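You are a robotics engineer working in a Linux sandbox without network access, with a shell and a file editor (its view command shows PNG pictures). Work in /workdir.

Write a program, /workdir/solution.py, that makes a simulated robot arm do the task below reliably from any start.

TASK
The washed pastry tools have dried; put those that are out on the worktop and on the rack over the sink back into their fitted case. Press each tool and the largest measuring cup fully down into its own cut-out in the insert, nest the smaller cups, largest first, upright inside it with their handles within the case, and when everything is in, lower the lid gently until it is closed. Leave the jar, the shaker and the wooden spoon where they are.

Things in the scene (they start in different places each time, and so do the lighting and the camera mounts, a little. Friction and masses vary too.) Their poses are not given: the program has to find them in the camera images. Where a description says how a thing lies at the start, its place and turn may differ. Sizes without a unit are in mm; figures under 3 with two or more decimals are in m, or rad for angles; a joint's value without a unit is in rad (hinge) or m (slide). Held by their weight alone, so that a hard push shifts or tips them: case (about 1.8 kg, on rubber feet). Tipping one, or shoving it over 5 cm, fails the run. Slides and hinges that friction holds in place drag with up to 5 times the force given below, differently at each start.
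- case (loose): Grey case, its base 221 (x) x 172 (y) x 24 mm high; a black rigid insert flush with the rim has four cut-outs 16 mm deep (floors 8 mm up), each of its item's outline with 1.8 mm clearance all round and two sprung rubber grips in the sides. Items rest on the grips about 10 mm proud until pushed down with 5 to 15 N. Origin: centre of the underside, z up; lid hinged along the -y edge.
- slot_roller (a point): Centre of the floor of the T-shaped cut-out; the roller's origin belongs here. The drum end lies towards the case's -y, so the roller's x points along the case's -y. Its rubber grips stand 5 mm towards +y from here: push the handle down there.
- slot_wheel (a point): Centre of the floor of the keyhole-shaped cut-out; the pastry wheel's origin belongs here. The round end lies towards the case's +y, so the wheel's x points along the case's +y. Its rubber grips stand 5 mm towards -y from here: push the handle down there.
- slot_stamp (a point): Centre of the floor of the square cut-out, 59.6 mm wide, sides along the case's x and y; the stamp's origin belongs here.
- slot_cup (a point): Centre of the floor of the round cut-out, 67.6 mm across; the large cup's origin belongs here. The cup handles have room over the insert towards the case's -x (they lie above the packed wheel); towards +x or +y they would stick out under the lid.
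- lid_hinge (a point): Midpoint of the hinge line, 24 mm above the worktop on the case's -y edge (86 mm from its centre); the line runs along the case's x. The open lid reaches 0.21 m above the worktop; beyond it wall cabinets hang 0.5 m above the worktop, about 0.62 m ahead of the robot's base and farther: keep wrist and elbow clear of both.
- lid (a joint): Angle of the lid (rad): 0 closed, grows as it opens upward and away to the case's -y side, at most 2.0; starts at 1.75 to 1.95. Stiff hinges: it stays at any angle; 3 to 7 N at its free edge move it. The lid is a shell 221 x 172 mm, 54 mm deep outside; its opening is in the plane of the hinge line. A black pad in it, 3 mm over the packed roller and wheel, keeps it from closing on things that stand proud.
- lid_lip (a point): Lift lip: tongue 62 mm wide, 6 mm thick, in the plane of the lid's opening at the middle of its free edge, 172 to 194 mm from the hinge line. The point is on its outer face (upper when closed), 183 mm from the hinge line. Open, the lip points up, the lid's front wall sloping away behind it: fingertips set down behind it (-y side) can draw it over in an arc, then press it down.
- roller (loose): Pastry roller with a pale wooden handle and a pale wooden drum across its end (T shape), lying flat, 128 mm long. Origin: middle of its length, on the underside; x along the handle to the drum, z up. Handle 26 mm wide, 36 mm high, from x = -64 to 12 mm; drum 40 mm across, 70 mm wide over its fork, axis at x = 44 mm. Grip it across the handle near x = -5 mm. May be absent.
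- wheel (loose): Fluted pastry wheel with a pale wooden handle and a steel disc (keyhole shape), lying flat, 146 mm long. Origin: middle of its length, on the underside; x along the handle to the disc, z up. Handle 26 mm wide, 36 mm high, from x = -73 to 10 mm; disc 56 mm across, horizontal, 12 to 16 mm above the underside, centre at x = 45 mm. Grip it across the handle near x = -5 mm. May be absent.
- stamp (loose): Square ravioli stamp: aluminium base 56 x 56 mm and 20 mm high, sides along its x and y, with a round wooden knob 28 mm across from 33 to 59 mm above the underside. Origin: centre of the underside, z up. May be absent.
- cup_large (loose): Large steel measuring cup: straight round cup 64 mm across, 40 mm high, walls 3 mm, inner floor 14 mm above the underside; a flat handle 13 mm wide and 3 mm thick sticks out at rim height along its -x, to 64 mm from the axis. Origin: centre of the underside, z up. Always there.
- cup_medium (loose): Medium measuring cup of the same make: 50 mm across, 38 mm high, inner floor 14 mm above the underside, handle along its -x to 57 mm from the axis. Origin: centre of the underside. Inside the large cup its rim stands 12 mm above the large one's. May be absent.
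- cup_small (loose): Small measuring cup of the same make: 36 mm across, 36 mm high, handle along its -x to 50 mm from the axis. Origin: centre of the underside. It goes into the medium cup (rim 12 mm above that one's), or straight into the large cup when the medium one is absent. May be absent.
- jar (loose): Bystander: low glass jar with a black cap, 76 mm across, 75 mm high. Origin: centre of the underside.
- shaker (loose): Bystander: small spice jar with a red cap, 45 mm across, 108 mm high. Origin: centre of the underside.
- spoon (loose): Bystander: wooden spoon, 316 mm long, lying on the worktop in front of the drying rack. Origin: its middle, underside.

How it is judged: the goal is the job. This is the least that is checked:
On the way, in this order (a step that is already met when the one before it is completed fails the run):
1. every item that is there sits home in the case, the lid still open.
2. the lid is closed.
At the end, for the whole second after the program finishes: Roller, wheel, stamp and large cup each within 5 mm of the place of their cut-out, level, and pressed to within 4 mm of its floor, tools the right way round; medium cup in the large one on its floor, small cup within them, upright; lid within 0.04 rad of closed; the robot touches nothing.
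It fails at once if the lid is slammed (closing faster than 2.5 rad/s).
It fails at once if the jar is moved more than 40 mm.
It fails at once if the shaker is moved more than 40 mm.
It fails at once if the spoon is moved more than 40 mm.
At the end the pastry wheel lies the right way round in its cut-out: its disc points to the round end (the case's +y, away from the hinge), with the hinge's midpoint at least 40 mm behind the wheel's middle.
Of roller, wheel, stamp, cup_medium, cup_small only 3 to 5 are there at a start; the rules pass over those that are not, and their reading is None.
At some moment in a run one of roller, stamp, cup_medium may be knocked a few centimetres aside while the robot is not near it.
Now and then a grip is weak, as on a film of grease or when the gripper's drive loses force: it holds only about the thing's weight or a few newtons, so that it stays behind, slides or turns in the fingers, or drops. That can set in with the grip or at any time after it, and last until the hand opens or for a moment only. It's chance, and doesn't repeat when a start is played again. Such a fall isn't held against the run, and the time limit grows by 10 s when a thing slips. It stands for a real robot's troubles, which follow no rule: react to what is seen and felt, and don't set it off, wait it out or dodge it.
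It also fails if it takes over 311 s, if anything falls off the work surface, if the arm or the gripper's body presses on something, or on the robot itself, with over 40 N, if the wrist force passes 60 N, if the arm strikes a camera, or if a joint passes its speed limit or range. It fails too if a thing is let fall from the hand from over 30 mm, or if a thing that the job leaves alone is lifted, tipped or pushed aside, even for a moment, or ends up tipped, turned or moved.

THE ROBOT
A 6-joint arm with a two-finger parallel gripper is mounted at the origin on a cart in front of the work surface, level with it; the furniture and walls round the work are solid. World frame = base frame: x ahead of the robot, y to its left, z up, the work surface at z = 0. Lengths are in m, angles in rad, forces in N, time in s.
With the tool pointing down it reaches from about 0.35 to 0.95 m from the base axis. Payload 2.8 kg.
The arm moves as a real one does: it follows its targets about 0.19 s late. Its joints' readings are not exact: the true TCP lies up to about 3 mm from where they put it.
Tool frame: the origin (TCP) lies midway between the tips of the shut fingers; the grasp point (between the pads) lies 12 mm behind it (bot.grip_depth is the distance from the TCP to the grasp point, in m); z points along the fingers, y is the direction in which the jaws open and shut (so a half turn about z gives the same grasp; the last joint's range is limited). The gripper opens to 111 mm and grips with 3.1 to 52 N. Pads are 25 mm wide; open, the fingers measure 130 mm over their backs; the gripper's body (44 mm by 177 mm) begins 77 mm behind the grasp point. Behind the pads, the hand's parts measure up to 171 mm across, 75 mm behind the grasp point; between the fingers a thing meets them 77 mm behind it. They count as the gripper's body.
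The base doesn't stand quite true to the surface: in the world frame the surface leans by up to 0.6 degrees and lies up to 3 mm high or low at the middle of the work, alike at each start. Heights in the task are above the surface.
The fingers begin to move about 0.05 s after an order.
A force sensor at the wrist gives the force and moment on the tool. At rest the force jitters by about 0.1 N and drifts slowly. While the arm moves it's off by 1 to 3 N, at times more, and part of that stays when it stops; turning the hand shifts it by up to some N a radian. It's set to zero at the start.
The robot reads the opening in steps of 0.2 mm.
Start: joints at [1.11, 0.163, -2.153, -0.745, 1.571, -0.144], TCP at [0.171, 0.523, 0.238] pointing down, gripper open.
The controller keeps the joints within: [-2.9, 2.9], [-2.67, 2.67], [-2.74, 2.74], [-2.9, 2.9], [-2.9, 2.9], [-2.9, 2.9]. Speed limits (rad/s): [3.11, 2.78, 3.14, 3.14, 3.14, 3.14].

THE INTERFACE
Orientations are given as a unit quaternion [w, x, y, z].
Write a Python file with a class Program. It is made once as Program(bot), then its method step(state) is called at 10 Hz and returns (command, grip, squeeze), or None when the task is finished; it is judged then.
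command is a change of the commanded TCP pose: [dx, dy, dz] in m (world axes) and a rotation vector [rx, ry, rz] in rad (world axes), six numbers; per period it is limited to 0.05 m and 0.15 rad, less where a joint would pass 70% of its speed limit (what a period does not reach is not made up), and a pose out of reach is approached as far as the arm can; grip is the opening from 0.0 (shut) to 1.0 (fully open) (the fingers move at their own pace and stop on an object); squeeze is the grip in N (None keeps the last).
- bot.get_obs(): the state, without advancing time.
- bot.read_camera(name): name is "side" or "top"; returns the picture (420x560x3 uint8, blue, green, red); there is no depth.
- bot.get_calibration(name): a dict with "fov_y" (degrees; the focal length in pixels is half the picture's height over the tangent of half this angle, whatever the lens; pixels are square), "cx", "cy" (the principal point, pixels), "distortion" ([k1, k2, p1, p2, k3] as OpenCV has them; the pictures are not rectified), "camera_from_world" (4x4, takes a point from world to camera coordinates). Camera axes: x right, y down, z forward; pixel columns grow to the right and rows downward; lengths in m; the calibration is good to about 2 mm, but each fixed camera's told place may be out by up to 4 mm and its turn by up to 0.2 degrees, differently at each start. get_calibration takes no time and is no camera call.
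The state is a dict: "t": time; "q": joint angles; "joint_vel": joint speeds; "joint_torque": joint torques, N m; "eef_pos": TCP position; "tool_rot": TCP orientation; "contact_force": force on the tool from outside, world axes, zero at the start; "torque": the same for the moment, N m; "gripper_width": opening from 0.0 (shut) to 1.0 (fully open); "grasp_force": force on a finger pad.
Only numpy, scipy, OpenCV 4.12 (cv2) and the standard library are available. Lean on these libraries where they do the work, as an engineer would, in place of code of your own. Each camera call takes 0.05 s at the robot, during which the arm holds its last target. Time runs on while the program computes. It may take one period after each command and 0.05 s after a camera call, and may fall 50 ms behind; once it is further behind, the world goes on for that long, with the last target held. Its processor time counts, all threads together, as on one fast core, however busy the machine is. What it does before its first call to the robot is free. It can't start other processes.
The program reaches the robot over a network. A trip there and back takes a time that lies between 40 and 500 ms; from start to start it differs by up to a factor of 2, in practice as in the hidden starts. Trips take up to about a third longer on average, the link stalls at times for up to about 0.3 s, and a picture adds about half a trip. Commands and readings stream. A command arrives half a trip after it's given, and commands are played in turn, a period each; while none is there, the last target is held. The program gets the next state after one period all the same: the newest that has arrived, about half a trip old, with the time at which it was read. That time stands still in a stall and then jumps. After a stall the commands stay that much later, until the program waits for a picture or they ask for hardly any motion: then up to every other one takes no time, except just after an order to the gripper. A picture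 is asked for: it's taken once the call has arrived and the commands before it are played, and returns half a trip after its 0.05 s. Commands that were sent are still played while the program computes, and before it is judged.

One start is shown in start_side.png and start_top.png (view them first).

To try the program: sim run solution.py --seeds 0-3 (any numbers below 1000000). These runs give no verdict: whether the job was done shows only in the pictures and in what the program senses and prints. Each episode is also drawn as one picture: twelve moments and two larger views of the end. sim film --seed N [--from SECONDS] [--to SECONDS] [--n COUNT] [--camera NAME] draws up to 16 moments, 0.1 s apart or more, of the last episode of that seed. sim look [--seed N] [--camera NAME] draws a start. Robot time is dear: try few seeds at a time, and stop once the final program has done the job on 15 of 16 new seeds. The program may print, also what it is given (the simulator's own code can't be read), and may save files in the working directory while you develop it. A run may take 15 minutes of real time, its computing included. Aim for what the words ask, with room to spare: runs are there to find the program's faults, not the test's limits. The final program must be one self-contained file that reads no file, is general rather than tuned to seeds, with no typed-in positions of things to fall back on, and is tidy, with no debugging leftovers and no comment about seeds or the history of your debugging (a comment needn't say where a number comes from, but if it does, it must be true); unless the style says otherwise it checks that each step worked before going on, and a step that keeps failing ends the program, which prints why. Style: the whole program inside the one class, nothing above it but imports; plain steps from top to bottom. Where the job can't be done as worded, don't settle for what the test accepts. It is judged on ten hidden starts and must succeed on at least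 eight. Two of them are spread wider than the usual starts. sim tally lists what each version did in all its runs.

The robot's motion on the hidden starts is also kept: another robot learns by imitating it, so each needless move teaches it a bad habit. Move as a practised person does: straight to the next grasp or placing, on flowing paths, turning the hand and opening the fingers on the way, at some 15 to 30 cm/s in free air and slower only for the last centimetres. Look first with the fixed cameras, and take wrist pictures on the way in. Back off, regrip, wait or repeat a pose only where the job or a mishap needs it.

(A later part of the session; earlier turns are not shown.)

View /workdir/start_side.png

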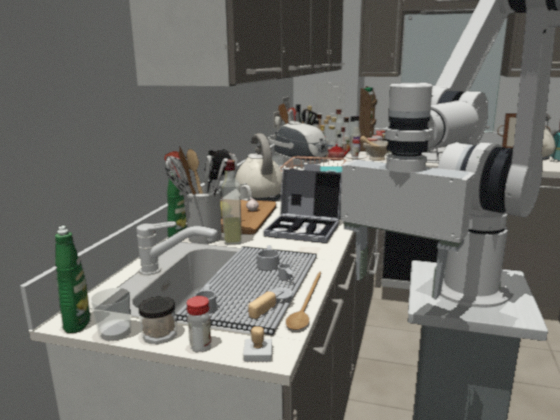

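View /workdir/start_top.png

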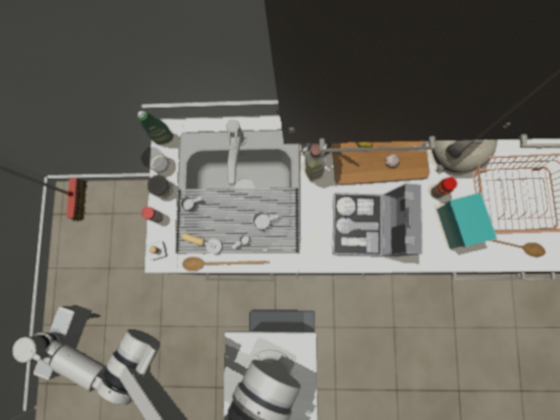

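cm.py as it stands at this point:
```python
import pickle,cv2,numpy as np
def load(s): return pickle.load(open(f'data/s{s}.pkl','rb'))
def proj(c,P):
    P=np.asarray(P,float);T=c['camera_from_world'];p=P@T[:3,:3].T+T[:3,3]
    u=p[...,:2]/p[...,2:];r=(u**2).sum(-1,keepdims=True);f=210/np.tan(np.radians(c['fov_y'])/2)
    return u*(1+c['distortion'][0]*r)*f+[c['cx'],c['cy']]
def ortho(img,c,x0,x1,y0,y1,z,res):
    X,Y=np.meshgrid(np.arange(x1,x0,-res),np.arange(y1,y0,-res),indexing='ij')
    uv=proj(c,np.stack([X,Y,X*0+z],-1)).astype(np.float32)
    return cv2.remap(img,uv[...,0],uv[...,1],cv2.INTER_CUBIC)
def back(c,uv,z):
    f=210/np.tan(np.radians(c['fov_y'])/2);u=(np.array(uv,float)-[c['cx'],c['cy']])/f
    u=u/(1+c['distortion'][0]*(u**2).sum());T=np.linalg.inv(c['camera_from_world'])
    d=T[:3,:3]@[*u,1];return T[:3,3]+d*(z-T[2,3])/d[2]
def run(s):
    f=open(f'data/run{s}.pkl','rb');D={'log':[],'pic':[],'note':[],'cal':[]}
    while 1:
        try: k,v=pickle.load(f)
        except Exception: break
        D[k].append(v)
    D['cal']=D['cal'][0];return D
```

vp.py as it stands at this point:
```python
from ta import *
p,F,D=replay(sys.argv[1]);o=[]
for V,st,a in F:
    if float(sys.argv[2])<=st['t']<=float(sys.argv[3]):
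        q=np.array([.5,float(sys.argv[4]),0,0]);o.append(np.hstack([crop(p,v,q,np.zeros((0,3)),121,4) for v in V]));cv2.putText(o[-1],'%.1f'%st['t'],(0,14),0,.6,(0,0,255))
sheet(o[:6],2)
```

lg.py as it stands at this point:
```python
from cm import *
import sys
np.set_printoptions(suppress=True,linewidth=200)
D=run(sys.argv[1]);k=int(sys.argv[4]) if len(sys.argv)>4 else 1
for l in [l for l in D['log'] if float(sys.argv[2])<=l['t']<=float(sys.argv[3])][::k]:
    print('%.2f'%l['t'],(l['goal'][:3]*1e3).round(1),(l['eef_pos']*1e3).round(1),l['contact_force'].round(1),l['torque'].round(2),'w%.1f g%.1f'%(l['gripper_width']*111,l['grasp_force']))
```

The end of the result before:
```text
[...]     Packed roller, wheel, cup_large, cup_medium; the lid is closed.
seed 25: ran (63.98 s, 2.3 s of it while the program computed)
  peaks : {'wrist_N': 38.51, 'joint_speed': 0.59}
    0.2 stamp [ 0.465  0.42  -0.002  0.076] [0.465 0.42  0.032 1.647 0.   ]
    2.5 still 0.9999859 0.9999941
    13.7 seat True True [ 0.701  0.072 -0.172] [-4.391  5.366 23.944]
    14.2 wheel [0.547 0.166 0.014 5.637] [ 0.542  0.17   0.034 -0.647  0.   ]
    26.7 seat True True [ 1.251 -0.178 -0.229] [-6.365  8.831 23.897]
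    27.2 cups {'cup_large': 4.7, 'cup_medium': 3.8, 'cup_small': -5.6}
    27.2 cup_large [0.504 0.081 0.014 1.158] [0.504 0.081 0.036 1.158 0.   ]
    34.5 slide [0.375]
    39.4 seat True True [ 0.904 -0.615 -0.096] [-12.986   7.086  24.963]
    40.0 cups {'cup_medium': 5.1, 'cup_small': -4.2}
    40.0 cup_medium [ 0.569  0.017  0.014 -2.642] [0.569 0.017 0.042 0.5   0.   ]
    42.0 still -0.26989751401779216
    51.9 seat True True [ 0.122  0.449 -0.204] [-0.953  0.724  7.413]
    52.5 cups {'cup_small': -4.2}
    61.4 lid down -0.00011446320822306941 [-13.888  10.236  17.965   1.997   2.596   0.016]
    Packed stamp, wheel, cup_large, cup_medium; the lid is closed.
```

```bash
cd /workdir; cat > chk.py <<'E'
from cm import *
import sys,subprocess
o=[]
for s in sys.argv[1:]:
    D=run(s);t=[n[0] for n in D['note'] if n[1]=='lid'][0]+2.6;c=D['pic'][-1]['case'];r=[]
    for cam in('top','side'):
        f=subprocess.run(f'sim film --seed {s} --from {t} --to {t+.1} --n 1 --camera {cam}',shell=True,capture_output=True,text=True).stdout.split()[-1]
        im=cv2.imread(f);print(im.shape,end=' ');k=im.shape[0]/420;m=proj(D['cal'][cam],c[:3]+[0,0,.04])*k
        r.append(cv2.resize(cv2.getRectSubPix(im,(int(90*k),int(90*k)),tuple(m)),(320,320),interpolation=cv2.INTER_CUBIC))
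    o.append(np.hstack(r));cv2.putText(o[-1],s,(0,14),0,.6,(0,0,255))
o+=[o[0]*0]*(-len(o)%3);cv2.imwrite('v1.png',np.vstack([np.hstack(o[i:i+3]) for i in range(0,len(o),3)]))
E
python3 chk.py 10 11 12 13 14 20 23 25; python3 vp.py 23 26 86 0.03; sed -i 's/if float(sys.argv\[2\])/if st["grasp_force"]<1 and float(sys.argv[2])/' vp.py;  python3 vp.py 23 26 86 0.03; python3 lg.py 11 10.5 14.4 3; echo; python3 lg.py 12 10.5 13.3 2;echo; python3 lg.py 12 16 18.2 2
```

View /workdir/v1.png

View /workdir/v.png

```text
(450, 1200, 3) (450, 1200, 3) (450, 1200, 3) (450, 1200, 3) (450, 1200, 3) (450, 1200, 3) (450, 1200, 3) (450, 1200, 3) (450, 1200, 3) (450, 1200, 3) (450, 1200, 3) (450, 1200, 3) (450, 1200, 3) (450, 1200, 3) (450, 1200, 3) (450, 1200, 3) 10.55 [ 530.7 -297.9   53.7] [ 531.  -297.5   56. ] [ 0.3  0.2 -1.5] [0.01 0.   0.01] w27.4 g30.0
10.85 [ 530.7 -297.9   52.2] [ 530.9 -297.5   54.4] [-0.  -0.4 -1.6] [-0.   -0.01 -0.01] w27.4 g30.0
11.15 [ 530.7 -297.9   49.8] [ 530.8 -297.4   52.8] [-0.   0.  -1.6] [-0.01 -0.01 -0.01] w27.4 g30.0
11.45 [ 531.  -298.    47.8] [ 531.1 -297.6   51. ] [ 2.4 -1.   4. ] [-0.12 -0.4  -0.01] w27.4 g30.0
11.75 [ 531.9 -298.    46.2] [ 530.8 -297.3   48.4] [ 5.6 -1.9  4.2] [-0.31 -1.    0.01] w27.4 g30.0
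12.05 [ 533.  -297.9   44.6] [ 530.3 -297.    46. ] [ 6.4 -1.6  4.1] [-0.39 -1.31 -0.01] w27.4 g30.0
12.35 [ 533.6 -297.9   43.7] [ 530.3 -296.9   43.9] [ 6.3 -2.   4.1] [-0.34 -1.26  0.01] w27.4 g30.0
12.65 [ 534.1 -297.9   42.8] [ 530.5 -297.1   42.7] [ 5.6 -1.5  3.7] [-0.33 -1.19  0.01] w27.4 g30.0
12.95 [ 534.5 -297.9   41.9] [ 530.9 -297.4   41.8] [ 3.5 -1.   3.1] [-0.17 -0.69  0.02] w27.4 g30.0
13.25 [ 534.5 -297.9   41. ] [ 532.1 -298.4   41.2] [-1.6  0.9  0. ] [0.15 0.22 0.01] w27.4 g30.0
13.55 [ 534.2 -297.9   40.1] [ 533.4 -297.9   41.1] [-6.2  1.   2.5] [ 0.26  1.27 -0.03] w27.4 g30.0
13.85 [ 533.7 -297.9   39.2] [ 533.7 -297.8   40.6] [-6.2  1.7  3.4] [ 0.34  1.27 -0.03] w27.4 g30.0
14.15 [ 533.3 -297.9   38.3] [ 533.8 -297.8   39.9] [-6.4  1.6  3.3] [ 0.34  1.3  -0.02] w27.4 g30.0

10.53 [ 563.5 -293.5   54.9] [ 563.9 -293.1   57.4] [-0.3  0.1 -1.3] [-0.    0.01 -0.  ] w27.4 g30.0
10.73 [ 563.5 -293.5   53.9] [ 563.8 -293.1   56.2] [-0.4 -0.2 -1.3] [ 0.01 -0.    0.  ] w27.4 g30.0
10.93 [ 563.5 -293.5   52.9] [ 563.8 -293.    55.3] [-0.6 -0.1 -1.2] [ 0.02 -0.    0.02] w27.4 g30.0
11.13 [ 563.5 -293.5   51.9] [ 563.7 -293.    54.2] [-0.2 -0.  -1.3] [ 0.01 -0.03  0.01] w27.4 g30.0
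11.33 [ 563.5 -293.5   50.3] [ 563.8 -293.1   53.4] [-0.8 -0.3 -0.2] [-0.03 -0.04 -0.  ] w27.4 g30.0
11.53 [ 563.5 -293.5   48.7] [ 563.8 -293.2   52.2] [-1.4 -1.7  2.4] [-0.27  0.2  -0.02] w27.4 g30.0
11.73 [ 563.5 -293.5   47.1] [ 563.6 -293.    50.4] [-1.5 -1.2  2.2] [-0.3   0.12 -0.01] w27.4 g30.0
11.93 [ 563.5 -293.5   45.5] [ 563.6 -293.    48.8] [-0.1 -1.1  3.1] [-0.28 -0.07  0.01] w27.4 g30.0
12.12 [ 563.5 -293.5   43.9] [ 563.7 -293.2   47.6] [-1.5 -1.8  9.1] [-0.36  0.27  0.02] w27.4 g30.0
12.33 [ 563.2 -293.5   43.3] [ 563.9 -293.8   46.9] [-7.5 -2.1 19.1] [-0.26  1.45  0.  ] w27.4 g30.0
12.53 [ 562.8 -293.8   43.1] [ 563.9 -294.4   46.2] [-4.3 -2.3 18.1] [-0.29  0.76 -0.03] w27.4 g30.0
12.73 [ 562.7 -293.8   42.5] [ 563.8 -294.7   45.8] [-3.  -0.8 16.5] [-0.04  0.39 -0.01] w27.4 g30.0
12.88 [ 562.5 -293.8   41.9] [ 563.8 -294.9   45.7] [-4.4  0.3 18.7] [ 0.12  0.73 -0.02] w27.4 g30.0
13.12 [ 563.8 -295.2   48.3] [ 563.8 -295.2   45.3] [-4.2 -1.3 18.4] [-0.22  0.66 -0.04] w27.4 g30.0

16.03 [ 563.8 -295.2   76.3] [ 565.  -295.4   79.8] [-0.5  0.3  0.2] [-0.02 -0.01  0.01] w0.4 g0.0
16.23 [ 563.8 -295.2   75.1] [ 564.9 -295.8   78.6] [-0.5  0.2  0.3] [-0.01 -0.    0.02] w0.4 g0.0
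16.43 [ 563.8 -295.2   73.9] [ 563.9 -295.5   76.7] [-0.4 -0.1  0.3] [ 0.01 -0.02  0.01] w0.4 g0.0
16.63 [ 563.8 -295.2   72.7] [ 563.9 -295.4   75.5] [-0.3  0.4  0.2] [ 0.02 -0.   -0.  ] w0.4 g0.0
16.83 [ 563.8 -295.2   71.5] [ 563.8 -295.4   74.3] [-0.4  0.3  0.8] [ 0.   -0.01  0.03] w0.4 g0.0
17.02 [ 563.8 -295.2   70.3] [ 563.9 -295.5   73.3] [-0.5 -0.1  3.1] [0.05 0.07 0.01] w0.4 g1.4
17.23 [ 563.8 -295.2   69.1] [ 564.4 -295.8   72.8] [-0.9 -0.6  8.1] [-0.12  0.14  0.01] w0.4 g4.1
17.43 [ 563.8 -295.2   67.9] [ 564.8 -296.3   72.4] [-4.  -2.7 14.3] [-0.52  0.65  0.02] w0.4 g7.0
17.63 [ 563.5 -295.4   67. ] [ 565.2 -296.6   72. ] [-6.4 -5.6 18.7] [-1.13  1.22  0.01] w0.4 g9.3
17.83 [ 563.7 -295.3   81. ] [ 565.6 -297.    71.7] [-11.   -5.3  26.6] [-1.03  2.06  0.  ] w0.4 g13.2
18.03 [ 563.8 -295.2   89.1] [ 565.5 -296.8   72. ] [-5.1 -6.6 14.9] [-1.33  0.92  0.01] w0.4 g7.3
```

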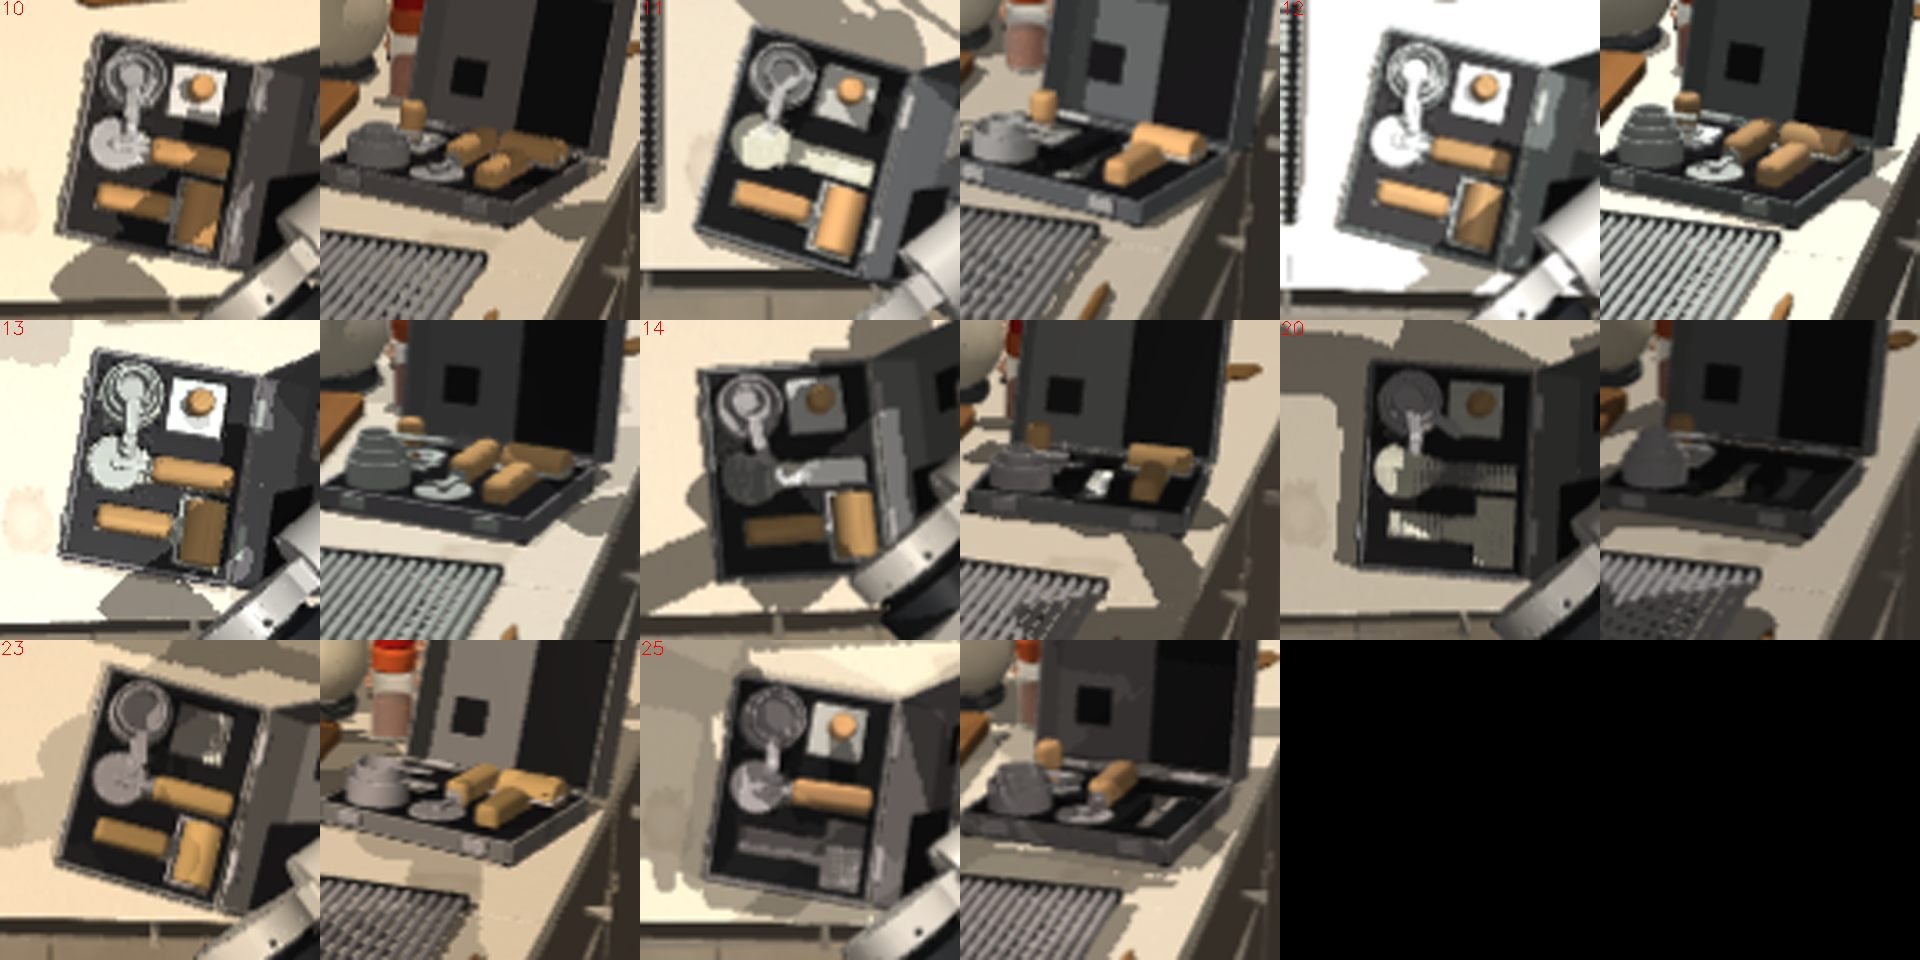

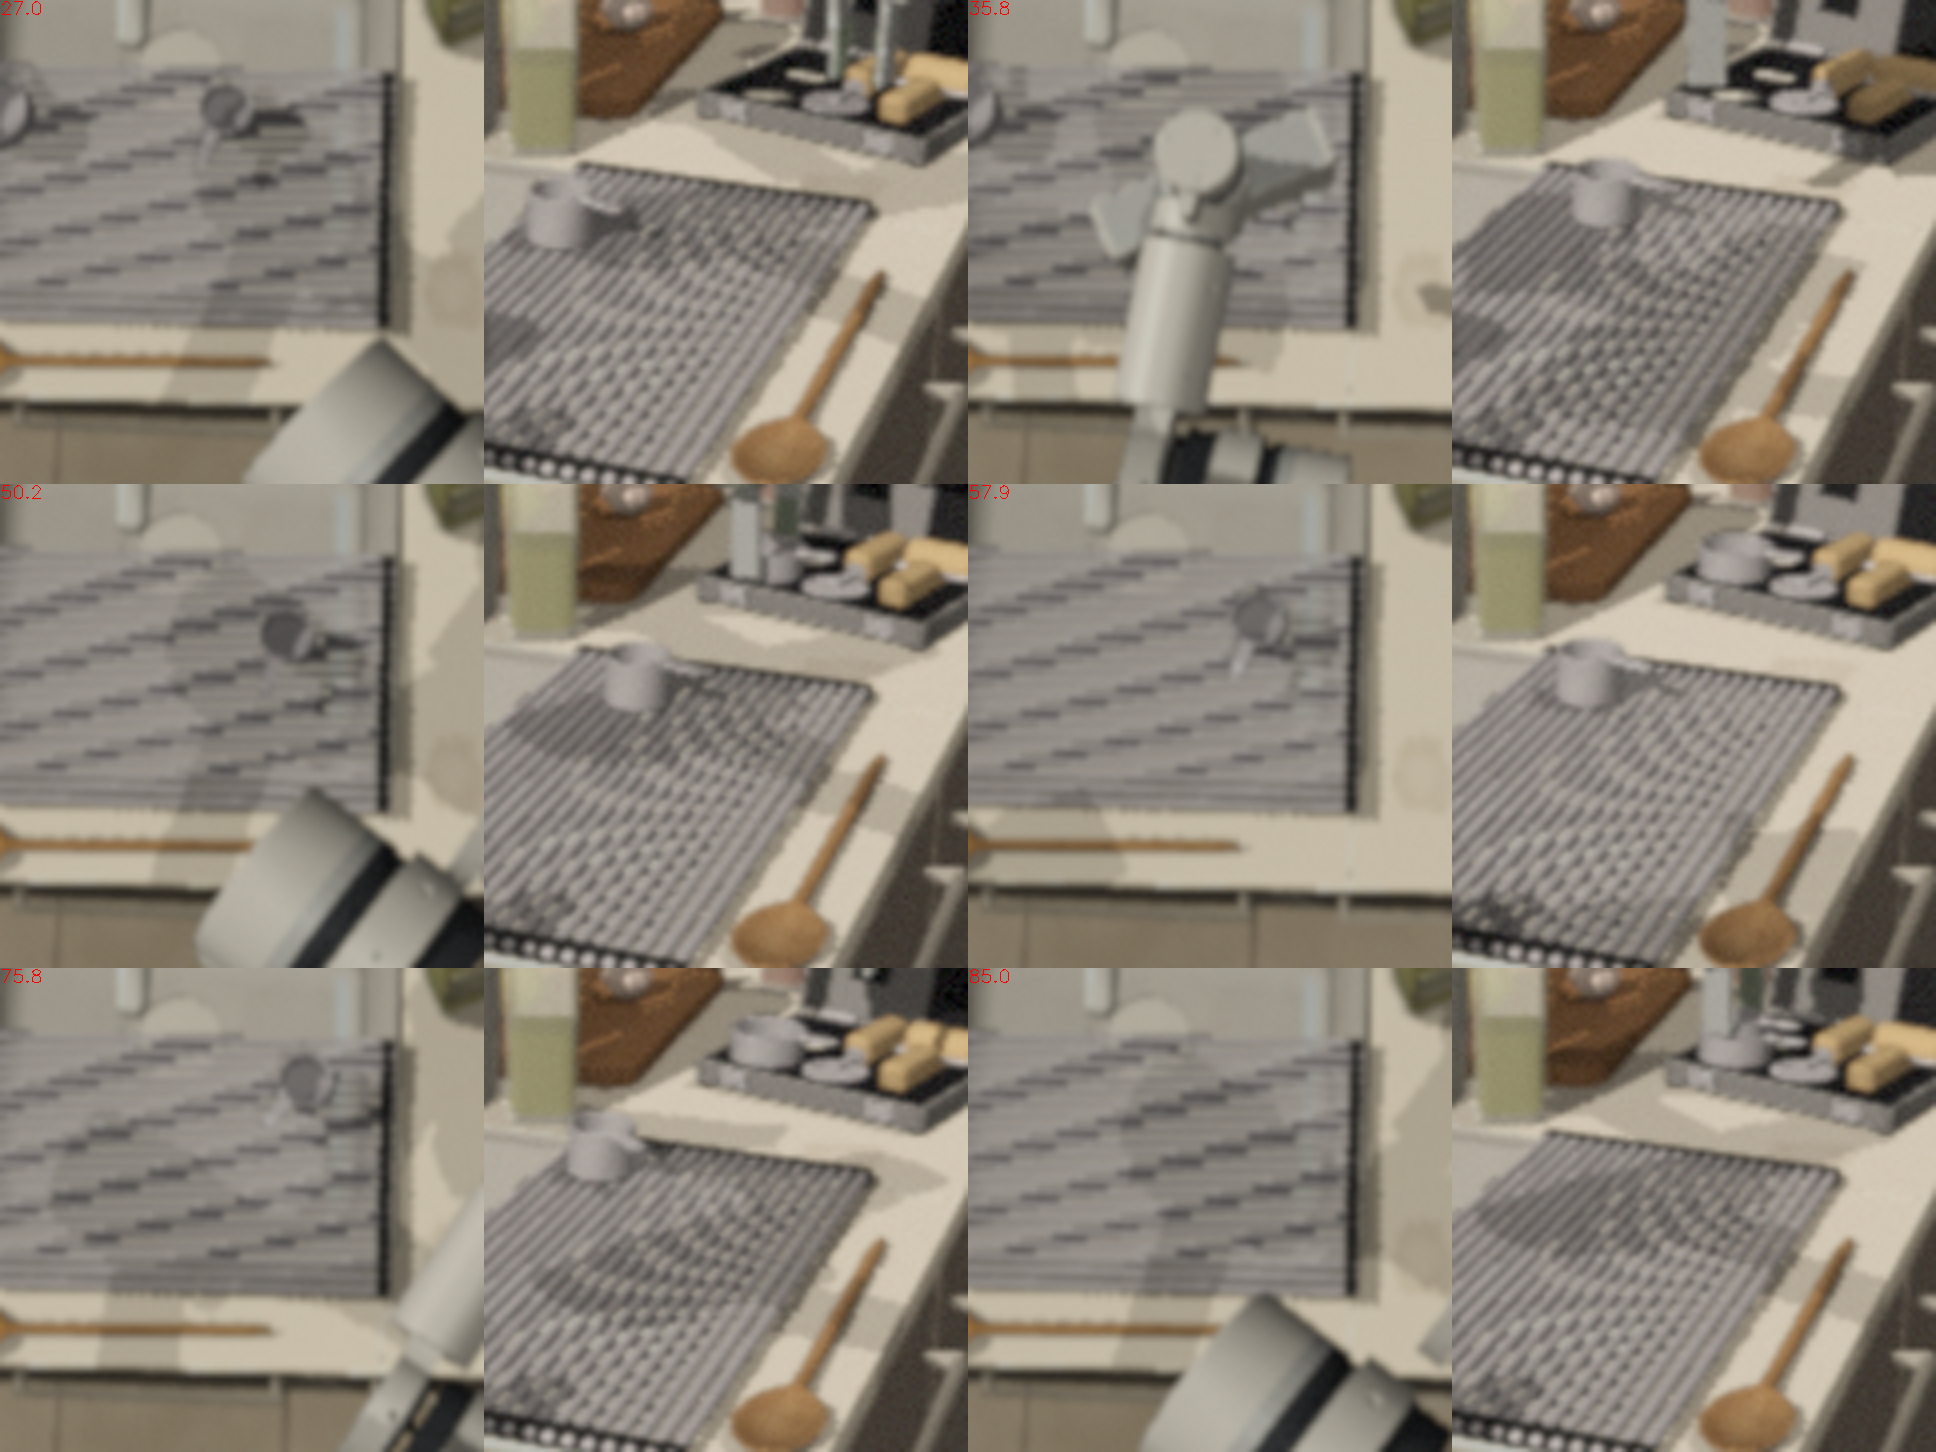

